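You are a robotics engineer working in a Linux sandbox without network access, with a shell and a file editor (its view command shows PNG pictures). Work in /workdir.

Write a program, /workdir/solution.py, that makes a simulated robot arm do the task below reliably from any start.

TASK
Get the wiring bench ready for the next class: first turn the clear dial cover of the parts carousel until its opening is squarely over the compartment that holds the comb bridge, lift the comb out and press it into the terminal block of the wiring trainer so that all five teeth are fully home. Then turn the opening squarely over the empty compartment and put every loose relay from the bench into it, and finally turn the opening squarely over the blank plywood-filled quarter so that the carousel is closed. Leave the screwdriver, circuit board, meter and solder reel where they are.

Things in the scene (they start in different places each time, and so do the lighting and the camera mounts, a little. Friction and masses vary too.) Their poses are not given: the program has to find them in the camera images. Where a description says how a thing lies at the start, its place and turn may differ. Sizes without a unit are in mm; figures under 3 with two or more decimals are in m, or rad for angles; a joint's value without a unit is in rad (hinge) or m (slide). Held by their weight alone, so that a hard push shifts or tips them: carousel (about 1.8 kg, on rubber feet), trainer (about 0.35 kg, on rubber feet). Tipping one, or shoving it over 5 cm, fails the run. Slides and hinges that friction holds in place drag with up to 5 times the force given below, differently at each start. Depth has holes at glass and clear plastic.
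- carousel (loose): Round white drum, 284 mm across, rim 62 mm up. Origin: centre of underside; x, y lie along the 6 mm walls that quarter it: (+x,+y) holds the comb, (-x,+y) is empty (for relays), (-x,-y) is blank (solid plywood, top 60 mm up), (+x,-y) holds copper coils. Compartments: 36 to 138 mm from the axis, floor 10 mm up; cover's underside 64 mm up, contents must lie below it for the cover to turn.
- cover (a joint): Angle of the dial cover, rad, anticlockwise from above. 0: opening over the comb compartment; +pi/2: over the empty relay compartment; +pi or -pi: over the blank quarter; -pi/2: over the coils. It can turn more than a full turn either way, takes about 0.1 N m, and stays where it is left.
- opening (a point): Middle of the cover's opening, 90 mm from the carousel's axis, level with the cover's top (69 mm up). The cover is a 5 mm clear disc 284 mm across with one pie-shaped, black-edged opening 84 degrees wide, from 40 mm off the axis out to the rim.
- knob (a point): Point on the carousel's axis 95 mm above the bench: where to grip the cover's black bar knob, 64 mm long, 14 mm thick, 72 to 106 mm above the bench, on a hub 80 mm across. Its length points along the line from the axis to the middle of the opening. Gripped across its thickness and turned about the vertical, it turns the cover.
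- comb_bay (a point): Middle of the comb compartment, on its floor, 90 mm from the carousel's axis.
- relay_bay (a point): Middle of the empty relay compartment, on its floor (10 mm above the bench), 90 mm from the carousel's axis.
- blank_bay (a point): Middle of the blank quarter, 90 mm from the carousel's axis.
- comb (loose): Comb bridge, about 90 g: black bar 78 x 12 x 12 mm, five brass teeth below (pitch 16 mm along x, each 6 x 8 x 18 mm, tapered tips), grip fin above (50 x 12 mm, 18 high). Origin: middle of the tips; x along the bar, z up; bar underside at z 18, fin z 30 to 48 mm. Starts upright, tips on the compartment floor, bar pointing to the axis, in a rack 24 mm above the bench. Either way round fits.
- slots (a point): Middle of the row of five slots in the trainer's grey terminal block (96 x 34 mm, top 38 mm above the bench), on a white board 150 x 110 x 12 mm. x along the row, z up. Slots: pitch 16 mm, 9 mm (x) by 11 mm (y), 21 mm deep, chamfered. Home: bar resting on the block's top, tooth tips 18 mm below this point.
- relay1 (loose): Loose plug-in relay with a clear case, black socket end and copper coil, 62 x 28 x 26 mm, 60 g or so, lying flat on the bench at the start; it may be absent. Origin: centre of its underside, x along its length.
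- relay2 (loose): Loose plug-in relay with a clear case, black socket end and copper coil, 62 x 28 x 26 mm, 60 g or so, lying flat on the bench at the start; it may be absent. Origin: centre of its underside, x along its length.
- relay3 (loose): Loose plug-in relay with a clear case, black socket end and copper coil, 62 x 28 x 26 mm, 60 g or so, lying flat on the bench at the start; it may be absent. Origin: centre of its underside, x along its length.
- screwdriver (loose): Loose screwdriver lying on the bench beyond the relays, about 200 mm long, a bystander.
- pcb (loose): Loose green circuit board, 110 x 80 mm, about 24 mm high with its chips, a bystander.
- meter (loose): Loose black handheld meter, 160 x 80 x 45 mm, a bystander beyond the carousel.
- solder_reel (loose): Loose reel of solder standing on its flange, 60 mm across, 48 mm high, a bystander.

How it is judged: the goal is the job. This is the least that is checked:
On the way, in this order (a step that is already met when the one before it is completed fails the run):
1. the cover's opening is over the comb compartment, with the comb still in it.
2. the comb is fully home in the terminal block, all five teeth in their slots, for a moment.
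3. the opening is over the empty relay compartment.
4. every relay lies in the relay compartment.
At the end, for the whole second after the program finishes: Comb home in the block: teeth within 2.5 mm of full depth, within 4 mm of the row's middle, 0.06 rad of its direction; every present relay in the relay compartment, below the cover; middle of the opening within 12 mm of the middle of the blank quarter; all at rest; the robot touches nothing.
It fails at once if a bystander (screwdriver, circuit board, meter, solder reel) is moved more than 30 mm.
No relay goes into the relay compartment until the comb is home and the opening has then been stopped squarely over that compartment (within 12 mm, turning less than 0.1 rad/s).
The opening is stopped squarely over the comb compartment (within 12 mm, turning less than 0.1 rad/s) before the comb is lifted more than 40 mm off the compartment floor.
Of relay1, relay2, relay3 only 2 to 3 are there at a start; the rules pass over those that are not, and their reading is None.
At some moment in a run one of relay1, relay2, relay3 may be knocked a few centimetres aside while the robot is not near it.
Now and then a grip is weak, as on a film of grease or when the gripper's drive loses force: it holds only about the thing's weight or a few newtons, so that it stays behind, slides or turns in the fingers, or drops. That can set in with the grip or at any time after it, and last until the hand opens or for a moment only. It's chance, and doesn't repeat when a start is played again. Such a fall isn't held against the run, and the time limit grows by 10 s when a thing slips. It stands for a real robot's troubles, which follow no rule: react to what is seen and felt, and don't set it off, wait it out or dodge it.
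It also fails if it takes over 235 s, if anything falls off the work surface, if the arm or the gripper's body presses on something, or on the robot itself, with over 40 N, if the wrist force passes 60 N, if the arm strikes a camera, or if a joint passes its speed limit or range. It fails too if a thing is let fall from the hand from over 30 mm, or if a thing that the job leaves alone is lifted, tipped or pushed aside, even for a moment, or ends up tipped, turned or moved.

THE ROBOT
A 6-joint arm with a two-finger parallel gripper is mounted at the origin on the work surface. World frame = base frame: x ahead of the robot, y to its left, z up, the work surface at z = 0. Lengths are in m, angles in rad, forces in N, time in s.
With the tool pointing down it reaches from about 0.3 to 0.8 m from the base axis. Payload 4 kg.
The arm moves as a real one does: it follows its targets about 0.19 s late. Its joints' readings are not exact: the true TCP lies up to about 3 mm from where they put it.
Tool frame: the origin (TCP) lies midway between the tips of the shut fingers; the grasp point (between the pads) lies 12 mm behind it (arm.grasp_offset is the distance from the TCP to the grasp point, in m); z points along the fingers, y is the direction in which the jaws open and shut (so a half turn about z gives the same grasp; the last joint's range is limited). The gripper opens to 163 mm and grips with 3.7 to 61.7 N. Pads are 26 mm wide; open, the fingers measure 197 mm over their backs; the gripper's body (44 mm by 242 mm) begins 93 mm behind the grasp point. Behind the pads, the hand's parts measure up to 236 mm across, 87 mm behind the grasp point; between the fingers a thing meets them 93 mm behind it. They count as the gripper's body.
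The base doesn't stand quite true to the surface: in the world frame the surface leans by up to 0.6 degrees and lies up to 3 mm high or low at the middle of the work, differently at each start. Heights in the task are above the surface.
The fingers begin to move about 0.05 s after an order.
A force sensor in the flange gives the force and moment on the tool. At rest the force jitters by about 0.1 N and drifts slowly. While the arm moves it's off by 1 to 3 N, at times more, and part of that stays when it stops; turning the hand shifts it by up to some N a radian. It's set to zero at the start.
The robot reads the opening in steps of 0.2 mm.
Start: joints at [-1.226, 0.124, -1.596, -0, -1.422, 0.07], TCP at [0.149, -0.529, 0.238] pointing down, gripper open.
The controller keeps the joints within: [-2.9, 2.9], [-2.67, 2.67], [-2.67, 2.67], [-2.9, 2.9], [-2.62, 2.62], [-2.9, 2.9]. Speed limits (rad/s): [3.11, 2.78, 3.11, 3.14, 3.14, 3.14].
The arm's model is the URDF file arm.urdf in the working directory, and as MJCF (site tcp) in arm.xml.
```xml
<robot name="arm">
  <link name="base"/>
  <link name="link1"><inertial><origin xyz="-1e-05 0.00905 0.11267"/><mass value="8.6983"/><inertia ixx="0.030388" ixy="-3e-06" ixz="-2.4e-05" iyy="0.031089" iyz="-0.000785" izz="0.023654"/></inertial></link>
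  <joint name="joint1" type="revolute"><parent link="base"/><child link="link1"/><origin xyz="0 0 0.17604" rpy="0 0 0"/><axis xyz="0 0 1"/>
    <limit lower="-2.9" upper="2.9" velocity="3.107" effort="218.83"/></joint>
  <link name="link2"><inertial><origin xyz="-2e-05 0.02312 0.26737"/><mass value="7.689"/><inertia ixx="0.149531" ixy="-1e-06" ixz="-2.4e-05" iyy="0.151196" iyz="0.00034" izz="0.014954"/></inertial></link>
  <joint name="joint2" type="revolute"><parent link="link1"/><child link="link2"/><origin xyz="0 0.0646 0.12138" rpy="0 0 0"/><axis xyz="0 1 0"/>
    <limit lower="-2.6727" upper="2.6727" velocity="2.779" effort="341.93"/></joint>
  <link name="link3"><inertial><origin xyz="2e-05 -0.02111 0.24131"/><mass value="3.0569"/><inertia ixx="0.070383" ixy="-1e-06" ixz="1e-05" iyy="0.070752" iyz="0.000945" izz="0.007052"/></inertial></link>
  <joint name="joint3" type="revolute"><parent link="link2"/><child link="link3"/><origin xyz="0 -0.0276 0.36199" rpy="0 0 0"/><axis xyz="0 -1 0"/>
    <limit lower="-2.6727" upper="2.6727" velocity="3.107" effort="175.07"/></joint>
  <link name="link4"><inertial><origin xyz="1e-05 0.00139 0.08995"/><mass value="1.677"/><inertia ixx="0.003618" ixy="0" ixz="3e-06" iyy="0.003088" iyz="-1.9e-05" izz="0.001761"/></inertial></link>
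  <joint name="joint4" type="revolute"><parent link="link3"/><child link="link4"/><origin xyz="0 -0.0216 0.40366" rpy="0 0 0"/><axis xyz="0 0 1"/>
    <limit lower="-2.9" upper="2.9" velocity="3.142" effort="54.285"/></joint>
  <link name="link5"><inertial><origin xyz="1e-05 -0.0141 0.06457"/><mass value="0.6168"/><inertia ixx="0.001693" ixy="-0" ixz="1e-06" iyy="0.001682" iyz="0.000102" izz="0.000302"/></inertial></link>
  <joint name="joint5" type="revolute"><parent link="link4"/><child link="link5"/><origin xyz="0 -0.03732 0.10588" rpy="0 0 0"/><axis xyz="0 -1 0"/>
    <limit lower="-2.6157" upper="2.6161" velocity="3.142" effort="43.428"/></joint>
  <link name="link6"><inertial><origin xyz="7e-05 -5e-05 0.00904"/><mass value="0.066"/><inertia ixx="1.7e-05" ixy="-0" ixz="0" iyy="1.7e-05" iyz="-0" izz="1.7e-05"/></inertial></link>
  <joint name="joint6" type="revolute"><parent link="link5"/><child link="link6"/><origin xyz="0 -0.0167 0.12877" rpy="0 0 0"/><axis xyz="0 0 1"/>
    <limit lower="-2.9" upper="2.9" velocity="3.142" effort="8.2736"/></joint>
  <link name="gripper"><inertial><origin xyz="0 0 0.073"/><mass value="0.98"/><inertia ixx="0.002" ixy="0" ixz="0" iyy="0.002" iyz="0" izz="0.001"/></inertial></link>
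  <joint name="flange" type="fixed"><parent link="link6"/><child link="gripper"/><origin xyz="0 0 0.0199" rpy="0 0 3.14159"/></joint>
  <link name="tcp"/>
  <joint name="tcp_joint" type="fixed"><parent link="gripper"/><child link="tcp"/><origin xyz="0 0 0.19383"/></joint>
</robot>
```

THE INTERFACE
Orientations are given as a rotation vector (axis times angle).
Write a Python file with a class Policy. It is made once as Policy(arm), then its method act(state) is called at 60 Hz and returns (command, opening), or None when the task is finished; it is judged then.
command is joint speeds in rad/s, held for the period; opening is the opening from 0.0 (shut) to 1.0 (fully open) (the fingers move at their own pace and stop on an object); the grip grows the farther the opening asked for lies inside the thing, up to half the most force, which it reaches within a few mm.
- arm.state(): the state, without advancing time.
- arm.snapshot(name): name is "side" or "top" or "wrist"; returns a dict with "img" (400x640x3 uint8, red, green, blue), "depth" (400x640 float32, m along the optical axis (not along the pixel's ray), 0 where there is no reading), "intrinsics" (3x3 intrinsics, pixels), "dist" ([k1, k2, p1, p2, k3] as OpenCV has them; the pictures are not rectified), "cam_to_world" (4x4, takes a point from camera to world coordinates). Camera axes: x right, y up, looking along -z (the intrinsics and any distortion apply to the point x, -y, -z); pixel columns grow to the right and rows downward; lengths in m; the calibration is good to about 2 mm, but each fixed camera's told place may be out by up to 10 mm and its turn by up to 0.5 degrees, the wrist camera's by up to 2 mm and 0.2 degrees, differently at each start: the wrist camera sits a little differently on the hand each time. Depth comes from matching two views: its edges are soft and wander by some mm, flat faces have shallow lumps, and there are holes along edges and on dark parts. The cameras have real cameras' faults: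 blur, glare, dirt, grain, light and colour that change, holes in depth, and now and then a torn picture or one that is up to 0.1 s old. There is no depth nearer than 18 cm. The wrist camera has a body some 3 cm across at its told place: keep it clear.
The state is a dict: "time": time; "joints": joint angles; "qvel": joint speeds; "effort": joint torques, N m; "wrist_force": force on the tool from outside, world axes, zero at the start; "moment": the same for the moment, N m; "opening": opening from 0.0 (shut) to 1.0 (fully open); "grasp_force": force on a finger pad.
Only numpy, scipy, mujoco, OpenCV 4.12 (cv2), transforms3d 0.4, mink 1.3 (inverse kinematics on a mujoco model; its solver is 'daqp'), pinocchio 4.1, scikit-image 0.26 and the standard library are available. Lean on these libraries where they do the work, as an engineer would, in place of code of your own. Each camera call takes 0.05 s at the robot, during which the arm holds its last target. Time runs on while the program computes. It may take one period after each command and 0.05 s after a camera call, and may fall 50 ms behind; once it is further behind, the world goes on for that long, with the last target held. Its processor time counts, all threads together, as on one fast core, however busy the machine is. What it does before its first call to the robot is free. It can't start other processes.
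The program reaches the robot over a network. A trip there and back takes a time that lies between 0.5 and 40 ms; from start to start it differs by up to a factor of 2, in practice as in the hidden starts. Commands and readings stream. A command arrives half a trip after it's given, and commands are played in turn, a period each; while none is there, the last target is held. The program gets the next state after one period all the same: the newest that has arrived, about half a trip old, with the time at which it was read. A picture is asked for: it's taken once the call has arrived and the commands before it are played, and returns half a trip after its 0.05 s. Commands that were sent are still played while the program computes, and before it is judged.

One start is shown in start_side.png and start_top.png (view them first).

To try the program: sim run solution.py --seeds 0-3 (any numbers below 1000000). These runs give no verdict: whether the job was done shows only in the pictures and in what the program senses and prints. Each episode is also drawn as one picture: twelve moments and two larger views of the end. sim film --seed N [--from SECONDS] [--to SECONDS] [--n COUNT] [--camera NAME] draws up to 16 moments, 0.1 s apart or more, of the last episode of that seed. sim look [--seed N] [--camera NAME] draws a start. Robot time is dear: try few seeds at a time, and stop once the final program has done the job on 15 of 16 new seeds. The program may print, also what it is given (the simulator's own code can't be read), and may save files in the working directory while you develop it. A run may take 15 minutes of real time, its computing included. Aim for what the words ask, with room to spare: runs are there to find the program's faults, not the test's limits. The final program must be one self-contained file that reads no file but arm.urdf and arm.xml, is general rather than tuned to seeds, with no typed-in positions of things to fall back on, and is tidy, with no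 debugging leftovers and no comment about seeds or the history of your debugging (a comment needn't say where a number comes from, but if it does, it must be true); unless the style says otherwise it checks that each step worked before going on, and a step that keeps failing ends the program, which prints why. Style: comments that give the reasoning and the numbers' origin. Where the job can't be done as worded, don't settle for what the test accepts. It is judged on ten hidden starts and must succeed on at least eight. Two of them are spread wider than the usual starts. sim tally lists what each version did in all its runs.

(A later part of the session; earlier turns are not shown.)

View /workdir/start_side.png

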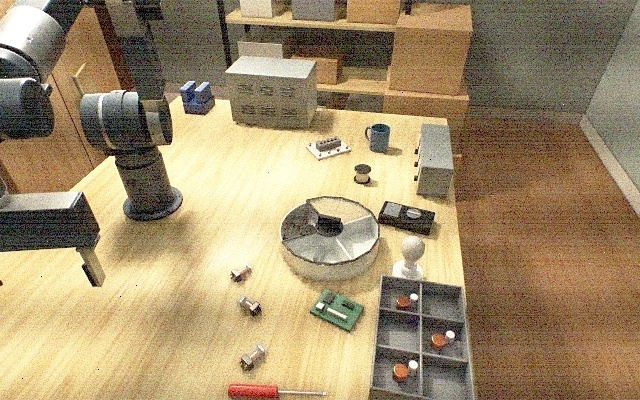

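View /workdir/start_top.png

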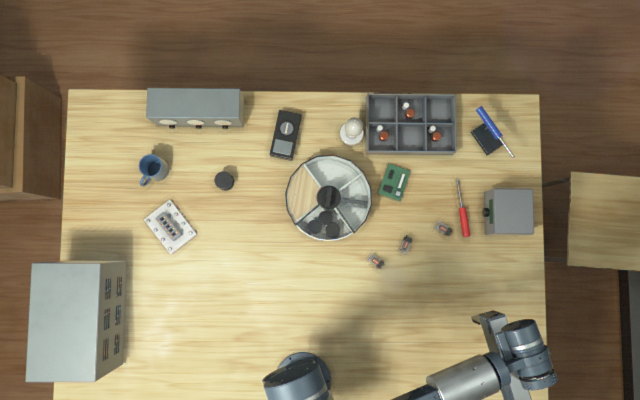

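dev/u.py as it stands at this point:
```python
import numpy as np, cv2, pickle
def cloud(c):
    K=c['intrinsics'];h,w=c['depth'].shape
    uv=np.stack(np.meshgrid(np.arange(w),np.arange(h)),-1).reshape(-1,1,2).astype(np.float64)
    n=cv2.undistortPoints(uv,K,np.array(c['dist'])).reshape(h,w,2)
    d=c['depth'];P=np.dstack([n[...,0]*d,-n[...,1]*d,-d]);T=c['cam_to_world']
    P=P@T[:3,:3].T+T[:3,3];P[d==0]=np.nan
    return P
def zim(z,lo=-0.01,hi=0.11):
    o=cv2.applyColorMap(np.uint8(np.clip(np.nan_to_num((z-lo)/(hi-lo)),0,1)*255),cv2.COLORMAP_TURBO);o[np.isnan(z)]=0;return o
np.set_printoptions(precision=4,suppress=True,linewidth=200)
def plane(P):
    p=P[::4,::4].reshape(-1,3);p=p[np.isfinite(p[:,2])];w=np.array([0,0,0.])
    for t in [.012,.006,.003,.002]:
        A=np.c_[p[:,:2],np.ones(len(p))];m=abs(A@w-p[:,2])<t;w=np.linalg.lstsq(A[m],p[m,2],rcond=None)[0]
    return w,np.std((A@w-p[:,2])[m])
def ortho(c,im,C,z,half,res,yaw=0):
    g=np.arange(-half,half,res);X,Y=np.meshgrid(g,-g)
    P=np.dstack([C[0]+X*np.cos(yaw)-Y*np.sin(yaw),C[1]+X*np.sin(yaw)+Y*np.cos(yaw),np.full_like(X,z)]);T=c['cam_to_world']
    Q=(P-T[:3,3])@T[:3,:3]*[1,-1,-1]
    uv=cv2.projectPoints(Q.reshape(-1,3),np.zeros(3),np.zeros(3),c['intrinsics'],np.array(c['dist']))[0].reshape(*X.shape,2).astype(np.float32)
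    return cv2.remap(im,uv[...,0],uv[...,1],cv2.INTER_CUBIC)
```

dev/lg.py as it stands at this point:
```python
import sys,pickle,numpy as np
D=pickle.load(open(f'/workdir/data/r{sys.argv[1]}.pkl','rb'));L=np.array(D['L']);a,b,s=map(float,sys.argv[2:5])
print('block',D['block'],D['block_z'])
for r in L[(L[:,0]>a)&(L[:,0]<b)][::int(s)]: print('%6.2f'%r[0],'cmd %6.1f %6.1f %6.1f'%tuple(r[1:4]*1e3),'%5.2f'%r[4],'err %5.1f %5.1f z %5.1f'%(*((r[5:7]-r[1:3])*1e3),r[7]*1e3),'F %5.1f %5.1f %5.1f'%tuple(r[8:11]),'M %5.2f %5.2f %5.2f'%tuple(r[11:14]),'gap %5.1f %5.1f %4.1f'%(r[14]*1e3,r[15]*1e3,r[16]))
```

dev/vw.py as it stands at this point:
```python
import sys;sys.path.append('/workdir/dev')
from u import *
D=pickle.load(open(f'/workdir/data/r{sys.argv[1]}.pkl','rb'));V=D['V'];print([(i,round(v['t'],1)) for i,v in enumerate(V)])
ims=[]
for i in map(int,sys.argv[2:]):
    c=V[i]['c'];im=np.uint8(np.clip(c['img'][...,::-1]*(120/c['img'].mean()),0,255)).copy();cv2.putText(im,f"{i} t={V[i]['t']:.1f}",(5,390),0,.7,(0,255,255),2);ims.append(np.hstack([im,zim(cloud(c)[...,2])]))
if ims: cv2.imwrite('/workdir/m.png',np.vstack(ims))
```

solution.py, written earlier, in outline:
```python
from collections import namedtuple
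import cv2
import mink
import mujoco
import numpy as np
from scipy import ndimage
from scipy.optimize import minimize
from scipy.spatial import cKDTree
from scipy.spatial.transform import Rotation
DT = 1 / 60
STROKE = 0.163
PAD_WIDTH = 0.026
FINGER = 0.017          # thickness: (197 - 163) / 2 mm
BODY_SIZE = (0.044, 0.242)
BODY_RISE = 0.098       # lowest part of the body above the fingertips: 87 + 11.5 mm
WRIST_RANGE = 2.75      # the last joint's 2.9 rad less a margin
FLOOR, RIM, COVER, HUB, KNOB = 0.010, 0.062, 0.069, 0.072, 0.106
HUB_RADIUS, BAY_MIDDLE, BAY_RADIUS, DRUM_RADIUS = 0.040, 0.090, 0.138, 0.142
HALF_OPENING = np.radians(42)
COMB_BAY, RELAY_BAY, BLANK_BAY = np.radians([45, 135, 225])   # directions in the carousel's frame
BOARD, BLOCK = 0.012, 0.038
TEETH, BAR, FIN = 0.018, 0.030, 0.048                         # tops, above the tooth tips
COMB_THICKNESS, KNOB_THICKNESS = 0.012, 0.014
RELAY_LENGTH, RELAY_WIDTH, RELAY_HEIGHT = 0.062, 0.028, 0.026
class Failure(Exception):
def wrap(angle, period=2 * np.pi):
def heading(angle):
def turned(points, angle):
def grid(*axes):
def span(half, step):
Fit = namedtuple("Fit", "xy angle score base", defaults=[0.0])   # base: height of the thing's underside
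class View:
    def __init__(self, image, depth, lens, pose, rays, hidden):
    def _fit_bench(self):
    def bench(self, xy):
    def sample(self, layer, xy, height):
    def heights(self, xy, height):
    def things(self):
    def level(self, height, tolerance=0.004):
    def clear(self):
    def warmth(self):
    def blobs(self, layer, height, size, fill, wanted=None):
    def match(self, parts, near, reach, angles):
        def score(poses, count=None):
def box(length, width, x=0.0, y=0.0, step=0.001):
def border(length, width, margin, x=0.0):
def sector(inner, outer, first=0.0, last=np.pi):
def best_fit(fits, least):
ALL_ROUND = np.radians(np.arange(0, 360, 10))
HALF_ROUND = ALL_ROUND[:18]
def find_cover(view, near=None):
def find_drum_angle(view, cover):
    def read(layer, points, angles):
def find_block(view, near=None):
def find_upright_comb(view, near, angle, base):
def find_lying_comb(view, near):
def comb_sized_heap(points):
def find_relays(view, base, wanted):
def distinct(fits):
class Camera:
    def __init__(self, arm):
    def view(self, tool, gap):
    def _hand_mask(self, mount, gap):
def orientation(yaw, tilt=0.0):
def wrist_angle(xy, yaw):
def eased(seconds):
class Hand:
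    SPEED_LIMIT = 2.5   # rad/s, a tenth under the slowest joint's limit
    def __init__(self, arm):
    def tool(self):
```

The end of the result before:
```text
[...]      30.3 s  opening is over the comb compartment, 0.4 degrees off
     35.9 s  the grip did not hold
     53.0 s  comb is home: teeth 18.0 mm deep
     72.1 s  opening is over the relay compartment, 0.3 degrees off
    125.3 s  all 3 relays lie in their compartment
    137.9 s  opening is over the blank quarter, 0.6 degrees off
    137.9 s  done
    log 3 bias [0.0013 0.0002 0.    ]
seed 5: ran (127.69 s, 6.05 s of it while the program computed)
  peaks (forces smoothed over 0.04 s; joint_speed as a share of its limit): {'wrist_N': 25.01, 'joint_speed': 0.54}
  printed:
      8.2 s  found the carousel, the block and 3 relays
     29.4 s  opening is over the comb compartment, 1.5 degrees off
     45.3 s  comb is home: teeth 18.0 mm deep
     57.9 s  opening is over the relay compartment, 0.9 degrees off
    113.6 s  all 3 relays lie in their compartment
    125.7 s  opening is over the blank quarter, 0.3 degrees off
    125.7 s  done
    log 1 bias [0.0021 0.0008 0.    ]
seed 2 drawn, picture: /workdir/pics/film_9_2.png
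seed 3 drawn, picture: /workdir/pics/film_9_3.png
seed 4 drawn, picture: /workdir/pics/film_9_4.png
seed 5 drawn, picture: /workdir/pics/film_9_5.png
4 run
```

```bash
cd /workdir; cat > dev/bay.py <<'E'
import sys;sys.path.append('/workdir');sys.path.append('/workdir/dev')
from u import *
import solution as S
class A:
    def snapshot(s,n): return s.c
def load(n):
    D=pickle.load(open(f'/workdir/data/r{n}.pkl','rb'));a=A();cam=S.Camera(a)
    def view(i):
        v=D['V'][i];a.c=v['c'];cam.bias=v['bias'];return cam.view(v['tool'],v['gap'])
    return D,view
if __name__=='__main__':
  rows=[]
  for n in sys.argv[1:]:
    D,view=load(n);C=D['cover'][0];L=np.array(D['L'])
    i=max(i for i,v in enumerate(D['V']) if abs(v['tool'][2,3]-.16)<.005)
    v=view(i);cv=S.find_cover(v,C);c=D['V'][i]['c']
    f=S.find_relays(v,.01,lambda xy:S.inside_opening(S.turned(xy-cv.xy,-cv.angle))>0)
    print(n,[(np.round(S.turned(x.xy-cv.xy,-cv.angle)*1e3,1).tolist(),round(np.degrees(x.angle-cv.angle)%180),round(x.score,2)) for x in f])
    rel=np.flatnonzero((L[1:,15]>L[:-1,15])&(L[:-1,15]==0)&(abs(L[1:,14]-.028)<.003))
    print('  release heights',[round((L[k,7]-v.bench(L[k,5:7]))*1e3,1) for k in rel])
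    im=ortho(c,c['img'][...,::-1],cv.xy+.085*S.heading(cv.angle),.036,.1,.0005,cv.angle-np.pi/2)
    rows.append(np.uint8(np.clip(im*(120/im.mean()),0,255)))
  while len(rows)%4: rows.append(rows[0]*0)
  cv2.imwrite('/workdir/m.png',np.vstack([np.hstack(rows[i:i+4]) for i in range(0,len(rows),4)]))
E
python dev/bay.py 1 2 3 4; python dev/lg.py 3 34.8 37.5 6;  python dev/lg.py 3 57 68 15
```

View /workdir/m.png

```text
1 [([98.6, 37.8], 142, np.float64(0.74)), ([71.3, -3.5], 52, np.float64(0.73)), ([98.6, -40.5], 39, np.float64(0.68))]
  release heights [np.float64(19.9), np.float64(19.9), np.float64(20.2)]
2 [([96.0, -37.9], 39, np.float64(0.75)), ([66.5, -2.6], 56, np.float64(0.73)), ([97.2, 36.9], 142, np.float64(0.68))]
  release heights [np.float64(20.5), np.float64(20.0), np.float64(20.1)]
3 [([97.5, 36.7], 142, np.float64(0.74)), ([67.6, 1.3], 124, np.float64(0.72)), ([97.5, -37.8], 41, np.float64(0.68))]
  release heights [np.float64(20.2), np.float64(20.3), np.float64(20.5)]
4 [([66.1, -2.3], 57, np.float64(0.76)), ([97.8, 35.7], 140, np.float64(0.76)), ([95.6, -38.4], 40, np.float64(0.73))]
  release heights [np.float64(20.4), np.float64(19.8), np.float64(14.6)]
block (array([0.43168365, 0.27072781]), np.float64(0.9007145153604684), np.float64(0.7997323870658875), 0.0) 0.0394484688671745
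 34.82 cmd  471.5    3.6   46.5  0.23 err   0.8   0.0 z  51.9 F   4.9  -0.1  -0.6 M -0.00 -0.16  0.04 gap  28.0  28.0  0.0
 34.92 cmd  471.5    3.6   44.0  0.23 err   0.8   0.1 z  49.4 F   5.3  -1.1   0.3 M -0.03 -0.16  0.05 gap  28.0  28.0  0.0
 35.02 cmd  471.5    3.6   41.5  0.23 err   0.8   0.1 z  46.9 F   5.6  -0.7   0.8 M -0.02 -0.18  0.06 gap  28.0  28.0  0.0
 35.12 cmd  471.5    3.6   39.0  0.23 err   0.8   0.1 z  44.4 F   5.7  -0.7   0.6 M -0.03 -0.17  0.06 gap  28.0  28.0  0.0
 35.22 cmd  471.5    3.6   37.0  0.23 err   0.8   0.0 z  41.9 F   5.6  -0.9   0.5 M -0.04 -0.17  0.05 gap  28.0  28.0  0.0
 35.32 cmd  471.5    3.6   37.0  0.23 err   0.8   0.0 z  39.5 F   5.8  -1.1  -0.1 M -0.03 -0.16  0.06 gap  28.0  28.0  0.0
 35.42 cmd  471.6    3.6   37.0  0.23 err   0.5   0.0 z  38.1 F   5.3  -0.9   0.0 M -0.04 -0.17  0.06 gap  28.0  28.0  0.0
 35.52 cmd  471.6    3.6   37.0  0.23 err   0.6   0.0 z  37.8 F   5.2  -1.0   0.1 M -0.02 -0.17  0.06 gap  28.0  28.0  0.0
 35.62 cmd  471.6    3.6   37.0  0.23 err   0.7   0.0 z  37.8 F   5.4  -0.9   0.0 M -0.04 -0.16  0.06 gap  27.3   0.0  0.0
 35.72 cmd  471.6    3.6   37.0  0.23 err   0.8   0.0 z  37.8 F   5.4  -1.0   0.2 M  0.02 -0.14  0.06 gap  12.9   0.0  0.3
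 35.82 cmd  471.6    3.6   37.0  0.23 err   0.8   0.0 z  37.8 F   5.2  -0.9   0.5 M -0.03 -0.14  0.04 gap  11.9   0.0 30.8
 35.92 cmd  471.6    3.6   37.0  0.23 err   0.8   0.0 z  37.8 F   5.2  -0.6   0.0 M  0.02 -0.15  0.05 gap  11.9   0.0  9.8
 36.02 cmd  471.5    3.6   37.0  0.23 err   1.0   0.0 z  37.7 F   5.3  -0.8   0.6 M  0.03 -0.16  0.05 gap  11.9   0.0  4.4
 36.12 cmd  471.3    3.6   37.0  0.23 err   1.1   0.0 z  37.7 F   5.5  -0.6   0.2 M  0.02 -0.16  0.05 gap  11.9   0.0  4.3
 36.22 cmd  471.2    3.6   37.0  0.23 err   1.2   0.0 z  37.7 F   5.2  -0.8   0.4 M  0.02 -0.17  0.05 gap  11.9   0.0  4.3
 36.32 cmd  471.1    3.6   37.0  0.23 err   1.2   0.0 z  37.6 F   5.4  -0.5   0.6 M -0.03 -0.21  0.06 gap  11.9  28.0  4.3
 36.42 cmd  471.1    3.6   37.0  0.23 err   0.8  -0.0 z  37.2 F   5.5  -1.0   0.3 M -0.03 -0.17  0.06 gap  21.3  28.0  0.0
 36.52 cmd  471.1    3.6   37.0  0.23 err   0.5  -0.0 z  37.1 F   5.7  -0.9   0.2 M -0.02 -0.17  0.06 gap  27.2  28.0  0.0
 36.62 cmd  471.1    3.6   37.0  0.23 err   0.5  -0.0 z  37.1 F   5.3  -0.8   0.2 M -0.03 -0.17  0.06 gap  27.8  28.0  0.0
 36.72 cmd  471.1    3.6   37.0  0.23 err   0.5  -0.0 z  37.1 F   5.6  -0.9  -0.0 M -0.03 -0.17  0.05 gap  28.0  28.0  0.0
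 36.82 cmd  471.1    3.6   38.7  0.23 err   0.5   0.1 z  37.1 F   5.4  -0.8   0.2 M -0.03 -0.17  0.07 gap  28.0  28.0  0.0
 36.92 cmd  471.1    3.6   43.1  0.23 err   0.7   0.1 z  37.4 F   5.8  -0.4  -0.1 M -0.02 -0.17  0.05 gap  28.0  28.0  0.0
 37.02 cmd  471.1    3.6   49.3  0.23 err   0.2   0.1 z  39.2 F   6.0  -0.6  -0.4 M -0.02 -0.18  0.06 gap  28.0  28.0  0.0
 37.12 cmd  471.1    3.6   56.2  0.23 err  -1.4  -0.1 z  43.1 F   5.5  -1.6  -1.6 M -0.03 -0.16  0.05 gap  28.0  28.0  0.0
 37.22 cmd  471.1    3.6   62.9  0.23 err  -1.3  -0.0 z  49.5 F   4.6  -0.3  -1.2 M -0.02 -0.15  0.06 gap  28.0  28.0  0.0
 37.32 cmd  471.1    3.6   68.3  0.23 err   0.2   0.1 z  57.3 F   4.7  -1.2  -0.7 M -0.01 -0.17  0.05 gap  28.0  28.0  0.0
 37.42 cmd  471.1    3.6   71.5  0.23 err   1.0   0.2 z  64.2 F   5.5  -0.2   0.0 M -0.01 -0.18  0.05 gap  28.0  28.0  0.0
block (array([0.43168365, 0.27072781]), np.float64(0.9007145153604684), np.float64(0.7997323870658875), 0.0) 0.0394484688671745
 57.02 cmd  561.1   26.8  119.2  0.24 err   1.6  -0.2 z 121.6 F   5.8  -1.1   0.3 M -0.05 -0.17  0.06 gap  38.1  38.0  0.0
 57.27 cmd  561.1   26.8  119.2  0.24 err   1.0  -0.3 z 120.4 F   5.8  -1.0   0.4 M -0.02 -0.17  0.05 gap  38.1  38.0  0.0
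 57.52 cmd  560.7   26.9  114.6  0.24 err   1.4  -0.4 z 119.8 F   5.6  -1.1   1.0 M -0.04 -0.17  0.05 gap  38.1  38.0  0.0
 57.77 cmd  560.4   27.1  108.3  0.24 err   0.9  -0.7 z 113.8 F   6.0  -0.8   0.8 M -0.03 -0.18  0.06 gap  38.1  38.0  0.0
 58.02 cmd  560.4   27.3  102.1  0.24 err   0.8  -0.9 z 107.6 F   5.8  -0.6   0.8 M -0.03 -0.16  0.06 gap  38.1  38.0  0.0
 58.27 cmd  560.3   27.3   95.8  0.24 err   0.7  -0.3 z 101.3 F   5.6  -1.5   0.4 M -0.05 -0.18  0.07 gap  38.1  38.0  0.0
 58.52 cmd  560.3   27.1   89.6  0.24 err   0.7   0.2 z  95.1 F   6.3  -1.1   0.7 M -0.03 -0.18  0.05 gap  38.1  38.0  0.0
 58.77 cmd  560.3   26.9   83.3  0.24 err   0.7   0.4 z  88.8 F   5.8  -0.8   0.9 M -0.02 -0.16  0.05 gap  38.1  38.0  0.0
 59.02 cmd  560.4   26.6   81.2  0.24 err   0.5   0.6 z  83.0 F   5.3  -0.9   0.4 M -0.04 -0.14  0.04 gap  38.1  38.0  0.0
 59.27 cmd  560.4   26.5   81.2  0.24 err   0.7   0.9 z  82.0 F   5.6  -0.5   0.8 M -0.02 -0.17  0.05 gap  38.1   0.0  0.0
 59.52 cmd  560.4   26.5   81.2  0.24 err   0.7   0.8 z  82.0 F   5.7  -3.9   0.3 M -0.70 -0.18 -0.21 gap  13.9   0.0 30.8
 59.77 cmd  560.4   26.4   81.2  0.29 err   0.7   0.8 z  82.0 F   5.8   0.2   1.5 M  0.06 -0.13 -0.29 gap  13.9   0.0 30.8
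 60.02 cmd  560.4   26.5   81.2  0.43 err   0.7   0.7 z  82.0 F   5.7   2.1   2.6 M  0.51 -0.12 -0.30 gap  13.9   0.0 30.8
 60.27 cmd  560.4   26.6   81.2  0.65 err   0.8   0.6 z  82.0 F   6.0   2.8   3.1 M  0.58 -0.03 -0.30 gap  13.9   0.0 30.8
 60.52 cmd  560.3   26.8   81.2  0.91 err   0.8   0.4 z  82.0 F   5.3   3.0   4.9 M  0.66  0.21 -0.28 gap  13.9   0.0 30.8
 60.77 cmd  560.2   27.0   81.2  1.18 err   0.9   0.3 z  82.0 F   5.0   4.8   5.4 M  0.76  0.55 -0.29 gap  13.9   0.0 30.9
 61.02 cmd  560.0   27.2   81.2  1.44 err   1.1   0.1 z  82.0 F   2.9   5.6   6.7 M  0.82  0.97 -0.28 gap  13.9   0.0 30.9
 61.27 cmd  559.6   27.5   81.2  1.65 err   1.4  -0.1 z  82.0 F   4.5   8.8  10.2 M  1.06  1.02 -0.26 gap  13.9   0.0 31.0
 61.52 cmd  559.3   27.8   81.2  1.78 err   1.7  -0.4 z  82.0 F   4.1   8.0  15.3 M  1.17  0.99 -0.26 gap  13.9   0.0 31.0
 61.77 cmd  559.1   28.1   81.2  1.81 err   1.9  -0.8 z  81.9 F   4.8   9.0  17.2 M  1.17  0.70 -0.25 gap  13.9   0.0 30.9
 62.02 cmd  558.9   28.4   81.2  1.81 err   2.0  -1.1 z  82.0 F   7.4   9.8  14.7 M  1.21  0.14 -0.25 gap  13.9   0.0 31.0
 62.27 cmd  558.9   28.7   81.2  1.81 err   2.1  -1.4 z  82.0 F   7.7   9.6  14.4 M  1.22  0.07 -0.25 gap  13.9   0.0 31.0
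 62.52 cmd  558.9   28.8   81.2  1.81 err   0.1  -1.7 z  80.2 F   7.3   3.7   0.5 M  0.10 -0.22  0.08 gap  34.9  38.0  0.0
 62.77 cmd  558.9   28.8   81.8  1.81 err   0.1  -0.3 z  80.9 F   6.5   4.2   0.8 M  0.11 -0.21  0.09 gap  38.1  38.0  0.0
 63.02 cmd  558.9   28.8  114.1  1.81 err  -2.1   0.0 z  86.3 F   6.1   3.7  -0.9 M  0.12 -0.18  0.08 gap  38.1  38.0  0.0
 63.27 cmd  558.9   28.8  148.6  1.81 err   1.3   0.4 z 126.1 F   6.6   4.8   0.2 M  0.14 -0.21  0.09 gap  38.1  38.0  0.0
 63.52 cmd  559.6   28.1  175.3  1.81 err   0.2   0.8 z 151.5 F   6.8   4.1   0.1 M  0.14 -0.21  0.09 gap  56.2 163.0  0.0
 63.77 cmd  560.9   26.9  224.8  1.81 err  -1.0   2.0 z 188.9 F   6.8   4.3  -0.9 M  0.14 -0.21  0.09 gap 104.8 163.0  0.0
 64.02 cmd  561.1   26.8  230.0  1.81 err   1.7   2.5 z 227.3 F   6.8   3.9   0.5 M  0.13 -0.22  0.08 gap 153.9 163.0  0.0
 64.27 cmd  561.1   26.8  230.0  1.81 err  -0.3   0.6 z 229.2 F   6.9   4.1  -0.7 M  0.13 -0.21  0.08 gap 163.0 163.0  0.0
 64.52 cmd  561.1   26.8  230.0  1.81 err   0.3   0.1 z 230.2 F   7.4   4.1  -0.2 M  0.14 -0.22  0.08 gap 163.0 163.0  0.0
 65.33 cmd  561.0   26.8  196.0  1.81 err   2.3   0.2 z 229.7 F   6.7   4.8   0.6 M  0.13 -0.22  0.09 gap 138.5  38.0  0.0
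 65.58 cmd  561.0   26.9  134.9  1.80 err   2.2   0.1 z 183.5 F   7.2   4.1  -0.4 M  0.12 -0.20  0.09 gap  89.7  38.0  0.0
 65.83 cmd  561.0   26.9  119.2  1.80 err   0.0  -0.1 z 131.0 F   6.6   4.4  -0.2 M  0.13 -0.20  0.09 gap  42.4  38.0  0.0
 66.08 cmd  561.0   26.9  119.2  1.80 err   1.6   0.1 z 122.4 F   7.1   4.6   0.8 M  0.13 -0.22  0.09 gap  38.1  38.0  0.0
 66.33 cmd  561.0   26.9  119.2  1.80 err   1.1   0.0 z 121.0 F   6.4   4.8   0.4 M  0.13 -0.21  0.09 gap  38.1  38.0  0.0
 66.58 cmd  561.0   26.9  119.2  1.80 err   0.8  -0.0 z 120.1 F   7.2   4.6   0.4 M  0.13 -0.22  0.09 gap  38.1  38.0  0.0
 66.83 cmd  560.6   26.9  113.7  1.80 err   1.2  -0.0 z 118.9 F   6.8   4.2   0.9 M  0.13 -0.22  0.09 gap  38.1  38.0  0.0
 67.08 cmd  560.4   26.9  107.5  1.80 err   0.7  -0.2 z 112.8 F   7.4   3.9   0.7 M  0.13 -0.22  0.09 gap  38.1  38.0  0.0
 67.33 cmd  560.4   27.0  101.2  1.80 err   0.7  -0.2 z 106.8 F   6.9   4.4   0.3 M  0.12 -0.21  0.09 gap  38.1  38.0  0.0
 67.58 cmd  560.3   27.0   95.0  1.80 err   0.8  -0.3 z 100.5 F   6.1   4.2   0.4 M  0.12 -0.20  0.09 gap  38.1  38.0  0.0
 67.83 cmd  560.3   27.1   88.7  1.80 err   0.8  -0.4 z  94.3 F   6.6   4.4   0.5 M  0.13 -0.21  0.09 gap  38.1  38.0  0.0
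```

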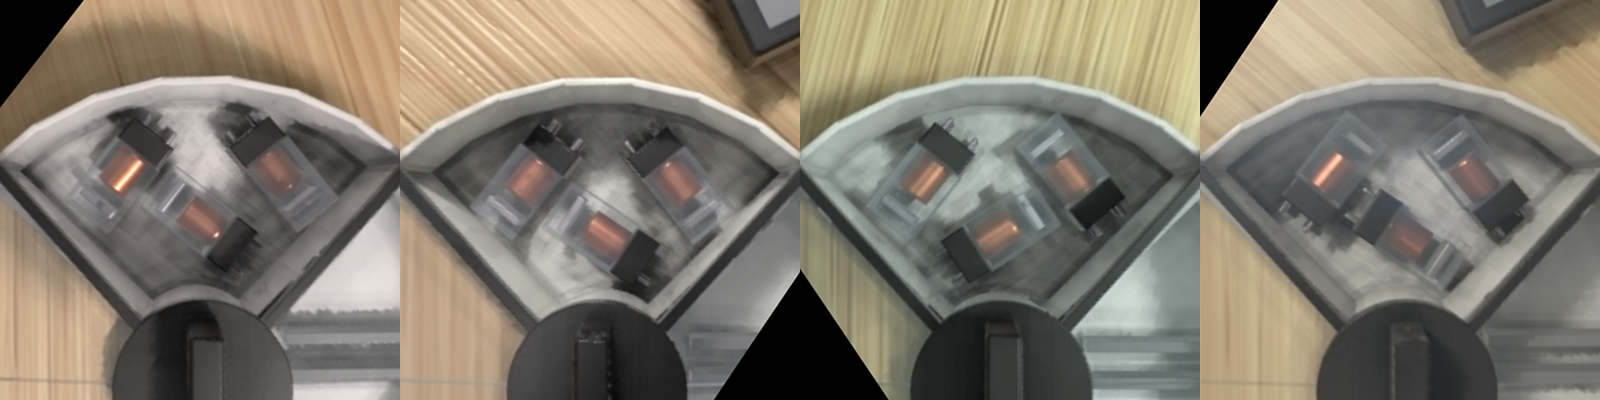

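```bash
cd /workdir; cat > dev/pk.py <<'E'
import sys,pickle,numpy as np
for n in sys.argv[1:]:
    L=np.array(pickle.load(open(f'/workdir/data/r{n}.pkl','rb'))['L']);on=np.r_[0,L[:,16]>.5,0].astype(int);a=np.flatnonzero(np.diff(on)>0);b=np.flatnonzero(np.diff(on)<0)
    o=[]
    for i,j in zip(a,b):
        if j-i<10: continue
        F=L[i:j,8:11]-L[i-5,8:11];g=L[i+8:j-3,16]
        o.append(f"{L[i,0]:.0f}s w{L[i+8,14]*1e3:.0f} xy{np.hypot(F[:,0],F[:,1]).max():.0f} z{F[np.abs(F[:,2]).argmax(),2]:.0f}"+(f" WEAK{g.min():.1f}@{L[i+8+np.argmax(g<15),0]:.1f}" if len(g) and g.min()<15 else ''))
    print(n,' | '.join(o))
E
python dev/pk.py 0 1 2 3 4
cat > dev/inj.py <<'E'

_Q=Policy
class Policy(_Q):
    MODE='XXX'
    done=False
    def insert_comb(s,yaw,*a):
        h=s.hand
        if s.done or not s.MODE.startswith('c'):
            yield from super().insert_comb(yaw,*a); return
        s.done=True; out=s.drum_angle+COMB_BAY
        if s.MODE=='cbench':
            xy=s.cover.xy+0.21*heading(2.9); z=0.03; y=h.yaw_for(xy,0.7)
        if s.MODE=='ccover':
            xy=s.cover.xy+0.09*heading(out+1.7); z=0.10; y=h.yaw_for(xy,out+1.0)
        if s.MODE=='cbay':
            xy=s.cover.xy+0.095*heading(out+0.1); z=0.058; y=h.yaw_for(xy,out+0.9)
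        if s.MODE=='cblock':
            xy=s.block.xy+0.012*heading(s.block.angle+1.57); z=0.068; y=h.yaw_for(xy,s.block.angle+0.1)
        yield from h.travel(xy,z+0.02,y,0.15); yield from h.settle(); yield from h.lower(z-0.01,4)
        yield from h.fingers(0.05 if s.MODE=='cbay' else 0.12); yield from h.wait(0.5); yield from h.rise(0.15); s.say('INJECTED')
    def job(s):
        if s.MODE[0]=='c':
            s.stow_relays=s.stop
            s.turn_cover0=s.turn_cover
            s.turn_cover=lambda b,n: s.turn_cover0(b,n) if b==COMB_BAY else s.stop()
        else:
            s.fit_comb=lambda: iter(())
        yield from super().job()
    def stop(s):
        raise Failure('test over')
        yield
E
for m in cbench cblock; do (cat dev/run.py; sed "s/XXX/$m/" dev/inj.py) > dev/run_$m.py; done; sim run dev/run_cbench.py --seeds 6;  sim run dev/run_cblock.py --seeds 7
```

```text
0 23s w14 xy17 z14 | 33s w12 xy9 z23 | 54s w14 xy20 z-8 | 67s w28 xy6 z14 | 86s w28 xy1 z-3 WEAK1.6@85.8 | 107s w28 xy10 z12 | 124s w14 xy23 z5
1 24s w14 xy12 z7 | 35s w12 xy4 z21 | 53s w14 xy22 z21 | 66s w28 xy3 z15 | 84s w28 xy4 z18 | 102s w28 xy3 z18 | 120s w14 xy24 z22
2 23s w14 xy15 z23 | 34s w12 xy8 z23 | 52s w14 xy8 z14 | 65s w28 xy4 z10 | 84s w28 xy3 z11 | 102s w28 xy4 z14 | 111s w31 xy4 z-4 WEAK1.2@111.3 | 120s w14 xy25 z11
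3 24s w14 xy19 z12 | 36s w12 xy1 z1 WEAK4.3@35.9 | 43s w12 xy4 z28 | 59s w14 xy23 z18 | 69s w14 xy6 z0 | 80s w28 xy3 z12 | 98s w28 xy3 z18 | 114s w28 xy8 z16 | 133s w14 xy18 z16
4 23s w14 xy14 z10 | 34s w12 xy4 z22 | 54s w14 xy19 z16 | 67s w28 xy3 z12 | 85s w28 xy3 z-3 | 103s w28 xy4 z2 | 113s w31 xy5 z-7 WEAK0.6@113.5 | 114s w31 xy3 z-4 WEAK1.5@114.0 | 122s w14 xy7 z14
seed 6: ran (148.73 s, 3.49 s of it while the program computed)
  peaks (forces smoothed over 0.04 s; joint_speed as a share of its limit): {'wrist_N': 45.94, 'joint_speed': 0.54}
  printed:
      8.2 s  found the carousel, the block and 3 relays
     28.0 s  opening is over the comb compartment, 0.4 degrees off
     33.6 s  the grip did not hold
     47.4 s  INJECTED
     48.7 s  moving the fallen comb into the open
     63.6 s  moving the fallen comb into the open
     78.1 s  moving the fallen comb into the open
     92.5 s  moving the fallen comb into the open
    106.8 s  moving the fallen comb into the open
    121.3 s  moving the fallen comb into the open
    135.4 s  moving the fallen comb into the open
    147.1 s  stopped: the comb will not go home
    log 5 bias [0.0006 0.0008 0.    ]
seed 6 drawn, picture: /workdir/pics/film_10_6.png
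1 run
seed 7: ran (144.63 s, 3.71 s of it while the program computed)
  peaks (forces smoothed over 0.04 s; joint_speed as a share of its limit): {'wrist_N': 39.86, 'joint_speed': 0.55}
  printed:
      8.2 s  found the carousel, the block and 3 relays
     28.8 s  opening is over the comb compartment, 0.1 degrees off
     42.1 s  INJECTED
     43.2 s  moving the fallen comb into the open
     57.7 s  moving the fallen comb into the open
     70.0 s  moving the fallen comb into the open
     75.8 s  the grip did not hold
     81.7 s  moving the fallen comb into the open
     94.4 s  moving the fallen comb into the open
    107.0 s  moving the fallen comb into the open
    119.7 s  moving the fallen comb into the open
    132.2 s  moving the fallen comb into the open
    143.0 s  stopped: the comb will not go home
    log 6 bias [-0.     -0.0001 -0.    ]
seed 7 drawn, picture: /workdir/pics/film_11_7.png
1 run
```

```bash
cd /workdir; python dev/pk.py 5 6; cat > dev/t2.py <<'E'
from bay import *
for n in (5,6):
  D,view=load(n)
  for i in range(9,len(D['V'])):
    v=view(i);t=D['V'][i]['tool'];near=t[:2,3]+.05*t[:2,0];f=S.find_lying_comb(v,near);print(n,i,f)
E
python dev/t2.py; python dev/vw.py 5 10 11 12; python dev/lg.py 5 56 61 8
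```

View /workdir/m.png

```text
5 22s w14 xy22 z15 | 33s w12 xy3 z1 WEAK2.9@33.6 | 40s w12 xy10 z59 | 53s w12 xy8 z-3 | 69s w12 xy2 z3 | 84s w12 xy6 z45 | 98s w12 xy5 z44 | 112s w12 xy6 z45 | 127s w12 xy6 z47 | 141s w12 xy5 z44
6 24s w14 xy23 z22 | 35s w12 xy4 z37 | 47s w12 xy10 z49 | 62s w12 xy6 z43 WEAK6.4@63.7 | 74s w12 xy7 z51 WEAK7.1@75.8 | 86s w12 xy6 z47 | 99s w12 xy7 z47 | 111s w12 xy6 z46 | 124s w12 xy6 z50 | 136s w12 xy6 z45
5 9 Fit(xy=array([0.4637, 0.0185]), angle=np.float64(1.681982373984797), score=np.float64(0.6220541596412659), base=0.0)
5 10 None
5 11 None
5 12 None
5 13 None
5 14 None
5 15 None
5 16 None
6 9 None
6 10 None
6 11 None
6 12 None
6 13 None
6 14 None
6 15 None
6 16 None
[(0, 1.9), (1, 4.0), (2, 6.1), (3, 8.2), (4, 12.2), (5, 15.7), (6, 18.2), (7, 28.0), (8, 30.0), (9, 36.9), (10, 48.7), (11, 63.6), (12, 78.1), (13, 92.5), (14, 106.8), (15, 121.3), (16, 135.4)]
block (array([0.44842078, 0.35988856]), np.float64(0.398760582390701), np.float64(0.8487592935562134), 0.0) 0.042072446471562885
 56.01 cmd  241.7 -209.9  150.0 -0.68 err   4.7  44.3 z 149.7 F  -4.3   2.4  -0.7 M -0.01  0.12 -0.08 gap  11.7   0.0 30.7
 56.14 cmd  238.8 -230.2  150.0 -0.75 err   2.8  35.0 z 149.5 F  -3.4   0.6   0.3 M -0.01  0.10 -0.07 gap  11.7   0.0 30.7
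 56.27 cmd  237.2 -241.8  150.0 -0.79 err   0.7  23.3 z 149.4 F  -3.3  -0.0   1.0 M -0.04  0.10 -0.05 gap  11.7   0.0 30.7
 56.41 cmd  236.9 -243.9  149.5 -0.80 err  -1.4  10.1 z 149.3 F  -1.9   0.6  -0.5 M -0.02  0.10 -0.05 gap  11.7   0.0 30.7
 56.54 cmd  236.9 -243.9  140.1 -0.80 err  -1.0   2.9 z 149.3 F  -2.9   0.6  -0.3 M  0.00  0.08 -0.05 gap  11.7   0.0 30.7
 56.67 cmd  236.9 -243.9  122.6 -0.80 err   1.8  -0.6 z 146.0 F  -2.3   0.7   1.0 M -0.01  0.07 -0.03 gap  11.7   0.0 30.7
 56.81 cmd  236.9 -243.9  102.4 -0.80 err   2.2  -1.1 z 131.8 F  -2.3   0.3  -0.2 M  0.01  0.11 -0.02 gap  11.7   0.0 23.5
 56.94 cmd  236.9 -243.9   84.9 -0.80 err   0.7  -0.0 z 111.2 F  -1.7   0.2  -0.3 M  0.01  0.08 -0.02 gap  11.7   0.0 22.7
 57.08 cmd  236.9 -243.9   75.5 -0.80 err   0.2   0.3 z  92.9 F  -3.3   0.2  -1.9 M  0.01  0.08 -0.02 gap  11.7   0.0 22.7
 57.21 cmd  236.9 -243.9   75.0 -0.80 err  -0.4   0.7 z  80.2 F  -2.8   1.4  -1.5 M  0.02  0.09 -0.04 gap  11.7   0.0 22.7
 57.34 cmd  236.9 -243.9   75.0 -0.80 err  -0.1   0.2 z  76.4 F  -2.6   1.1  -1.5 M  0.02  0.07 -0.05 gap  11.7   0.0 22.7
 57.48 cmd  236.9 -243.9   75.0 -0.80 err   0.6  -0.5 z  76.3 F  -2.6   0.6  -1.3 M  0.02  0.07 -0.04 gap  11.7   0.0 22.7
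 57.61 cmd  236.9 -243.9   75.0 -0.80 err   0.6  -0.4 z  76.0 F  -2.6   0.3  -1.0 M  0.02  0.09 -0.03 gap  11.7   0.0 22.7
 57.74 cmd  236.9 -243.9   75.0 -0.80 err   0.4  -0.3 z  75.6 F  -2.6   0.8  -0.9 M  0.03  0.09 -0.04 gap  11.7   0.0 22.7
 57.88 cmd  236.9 -243.9   74.7 -0.80 err   0.2  -0.2 z  75.4 F  -2.2   0.6  -1.3 M  0.01  0.08 -0.03 gap  11.7   0.0 22.7
 58.01 cmd  236.8 -243.8   72.0 -0.80 err   0.4  -0.3 z  75.1 F  -2.5   0.2  -1.1 M  0.02  0.08 -0.03 gap  11.7   0.0 22.7
 58.14 cmd  236.7 -243.8   69.3 -0.80 err   0.4  -0.3 z  73.2 F  -2.2   0.6  -0.2 M  0.02  0.09 -0.04 gap  11.7   0.0 22.7
 58.27 cmd  236.7 -243.8   66.7 -0.80 err   0.1  -0.1 z  70.5 F  -2.5   1.2  -0.7 M  0.02  0.10 -0.05 gap  11.7   0.0 22.7
 58.41 cmd  236.7 -243.8   64.0 -0.80 err   0.0  -0.0 z  67.9 F  -2.4   0.9  -0.3 M  0.03  0.09 -0.04 gap  11.7   0.0 22.7
 58.54 cmd  236.8 -243.8   61.3 -0.80 err   0.1  -0.1 z  65.3 F  -2.4   1.0  -1.0 M  0.01  0.10 -0.03 gap  11.7   0.0 22.7
 58.67 cmd  236.8 -243.8   58.7 -0.80 err   0.1  -0.1 z  62.7 F  -2.8   0.1  -0.6 M  0.01  0.10 -0.03 gap  11.7   0.0 22.7
 58.81 cmd  236.8 -243.8   56.0 -0.80 err   0.1  -0.1 z  60.0 F  -2.6   0.5  -1.0 M  0.03  0.10 -0.04 gap  11.7   0.0 22.7
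 58.94 cmd  236.8 -243.8   53.3 -0.80 err   0.1  -0.1 z  57.3 F  -2.8   0.4  -0.9 M  0.01  0.08 -0.03 gap  11.7   0.0 22.7
 59.08 cmd  236.8 -243.8   50.7 -0.80 err   0.1  -0.1 z  54.7 F  -1.8   0.2  -0.3 M -0.00  0.09 -0.02 gap  11.7   0.0 22.7
 59.21 cmd  236.8 -243.8   48.0 -0.80 err   0.1  -0.1 z  52.0 F  -2.1   0.5  -1.0 M  0.02  0.07 -0.03 gap  11.7   0.0 22.7
 59.34 cmd  236.8 -243.8   45.3 -0.80 err   0.1  -0.1 z  49.3 F  -3.0   0.3  -0.7 M  0.02  0.10 -0.03 gap  11.7   0.0 22.7
 59.48 cmd  236.8 -243.8   42.7 -0.80 err   0.1  -0.1 z  46.7 F  -2.5   0.4  -0.2 M  0.01  0.09 -0.03 gap  11.7   0.0 22.7
 59.61 cmd  236.7 -243.8   40.0 -0.80 err   0.1  -0.1 z  44.0 F  -2.6   0.8  -0.6 M  0.01  0.11 -0.04 gap  11.7   0.0 22.7
 59.74 cmd  236.7 -243.8   42.9 -0.80 err   0.2  -0.2 z  41.5 F  -2.6  -0.5   2.7 M -0.04  0.13 -0.02 gap  11.7  39.2 22.7
 59.88 cmd  236.7 -243.8   42.9 -0.80 err   0.1  -0.1 z  41.1 F  -2.1   0.0   0.6 M -0.00  0.07 -0.02 gap  27.0  39.2  0.0
 60.01 cmd  236.7 -243.8   42.9 -0.80 err  -0.2   0.1 z  41.6 F  -1.4   0.5   0.4 M  0.01  0.06 -0.02 gap  38.4  39.2  0.0
 60.14 cmd  236.7 -243.8   42.9 -0.80 err  -0.2   0.1 z  42.2 F  -2.0   0.6   0.2 M  0.01  0.07 -0.02 gap  39.1  39.2  0.0
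 60.27 cmd  236.7 -243.8   45.8 -0.80 err  -0.3   0.2 z  42.5 F  -2.0   0.3   0.2 M  0.01  0.08 -0.03 gap  39.2  39.2  0.0
 60.41 cmd  236.7 -243.8   53.0 -0.80 err  -1.3   1.0 z  43.7 F  -1.9   0.1  -0.7 M  0.01  0.04 -0.01 gap  39.2  39.2  0.0
 60.54 cmd  236.7 -243.8   62.1 -0.80 err  -1.4   1.1 z  49.2 F  -2.2   0.0  -0.7 M  0.02  0.07 -0.02 gap  39.2  39.2  0.0
 60.67 cmd  236.7 -243.8   70.8 -0.80 err  -0.1   0.1 z  58.6 F  -2.8   0.8  -0.5 M  0.02  0.08 -0.05 gap  39.2  39.2  0.0
 60.81 cmd  236.7 -243.8   76.7 -0.80 err   0.4  -0.4 z  67.7 F  -2.9   0.3   0.1 M  0.01  0.05 -0.02 gap  39.2  39.2  0.0
 60.94 cmd  236.7 -243.8   79.2 -0.80 err   0.5  -0.4 z  74.4 F  -1.8   0.4  -0.3 M  0.03  0.05 -0.03 gap  39.2  39.2  0.0
```

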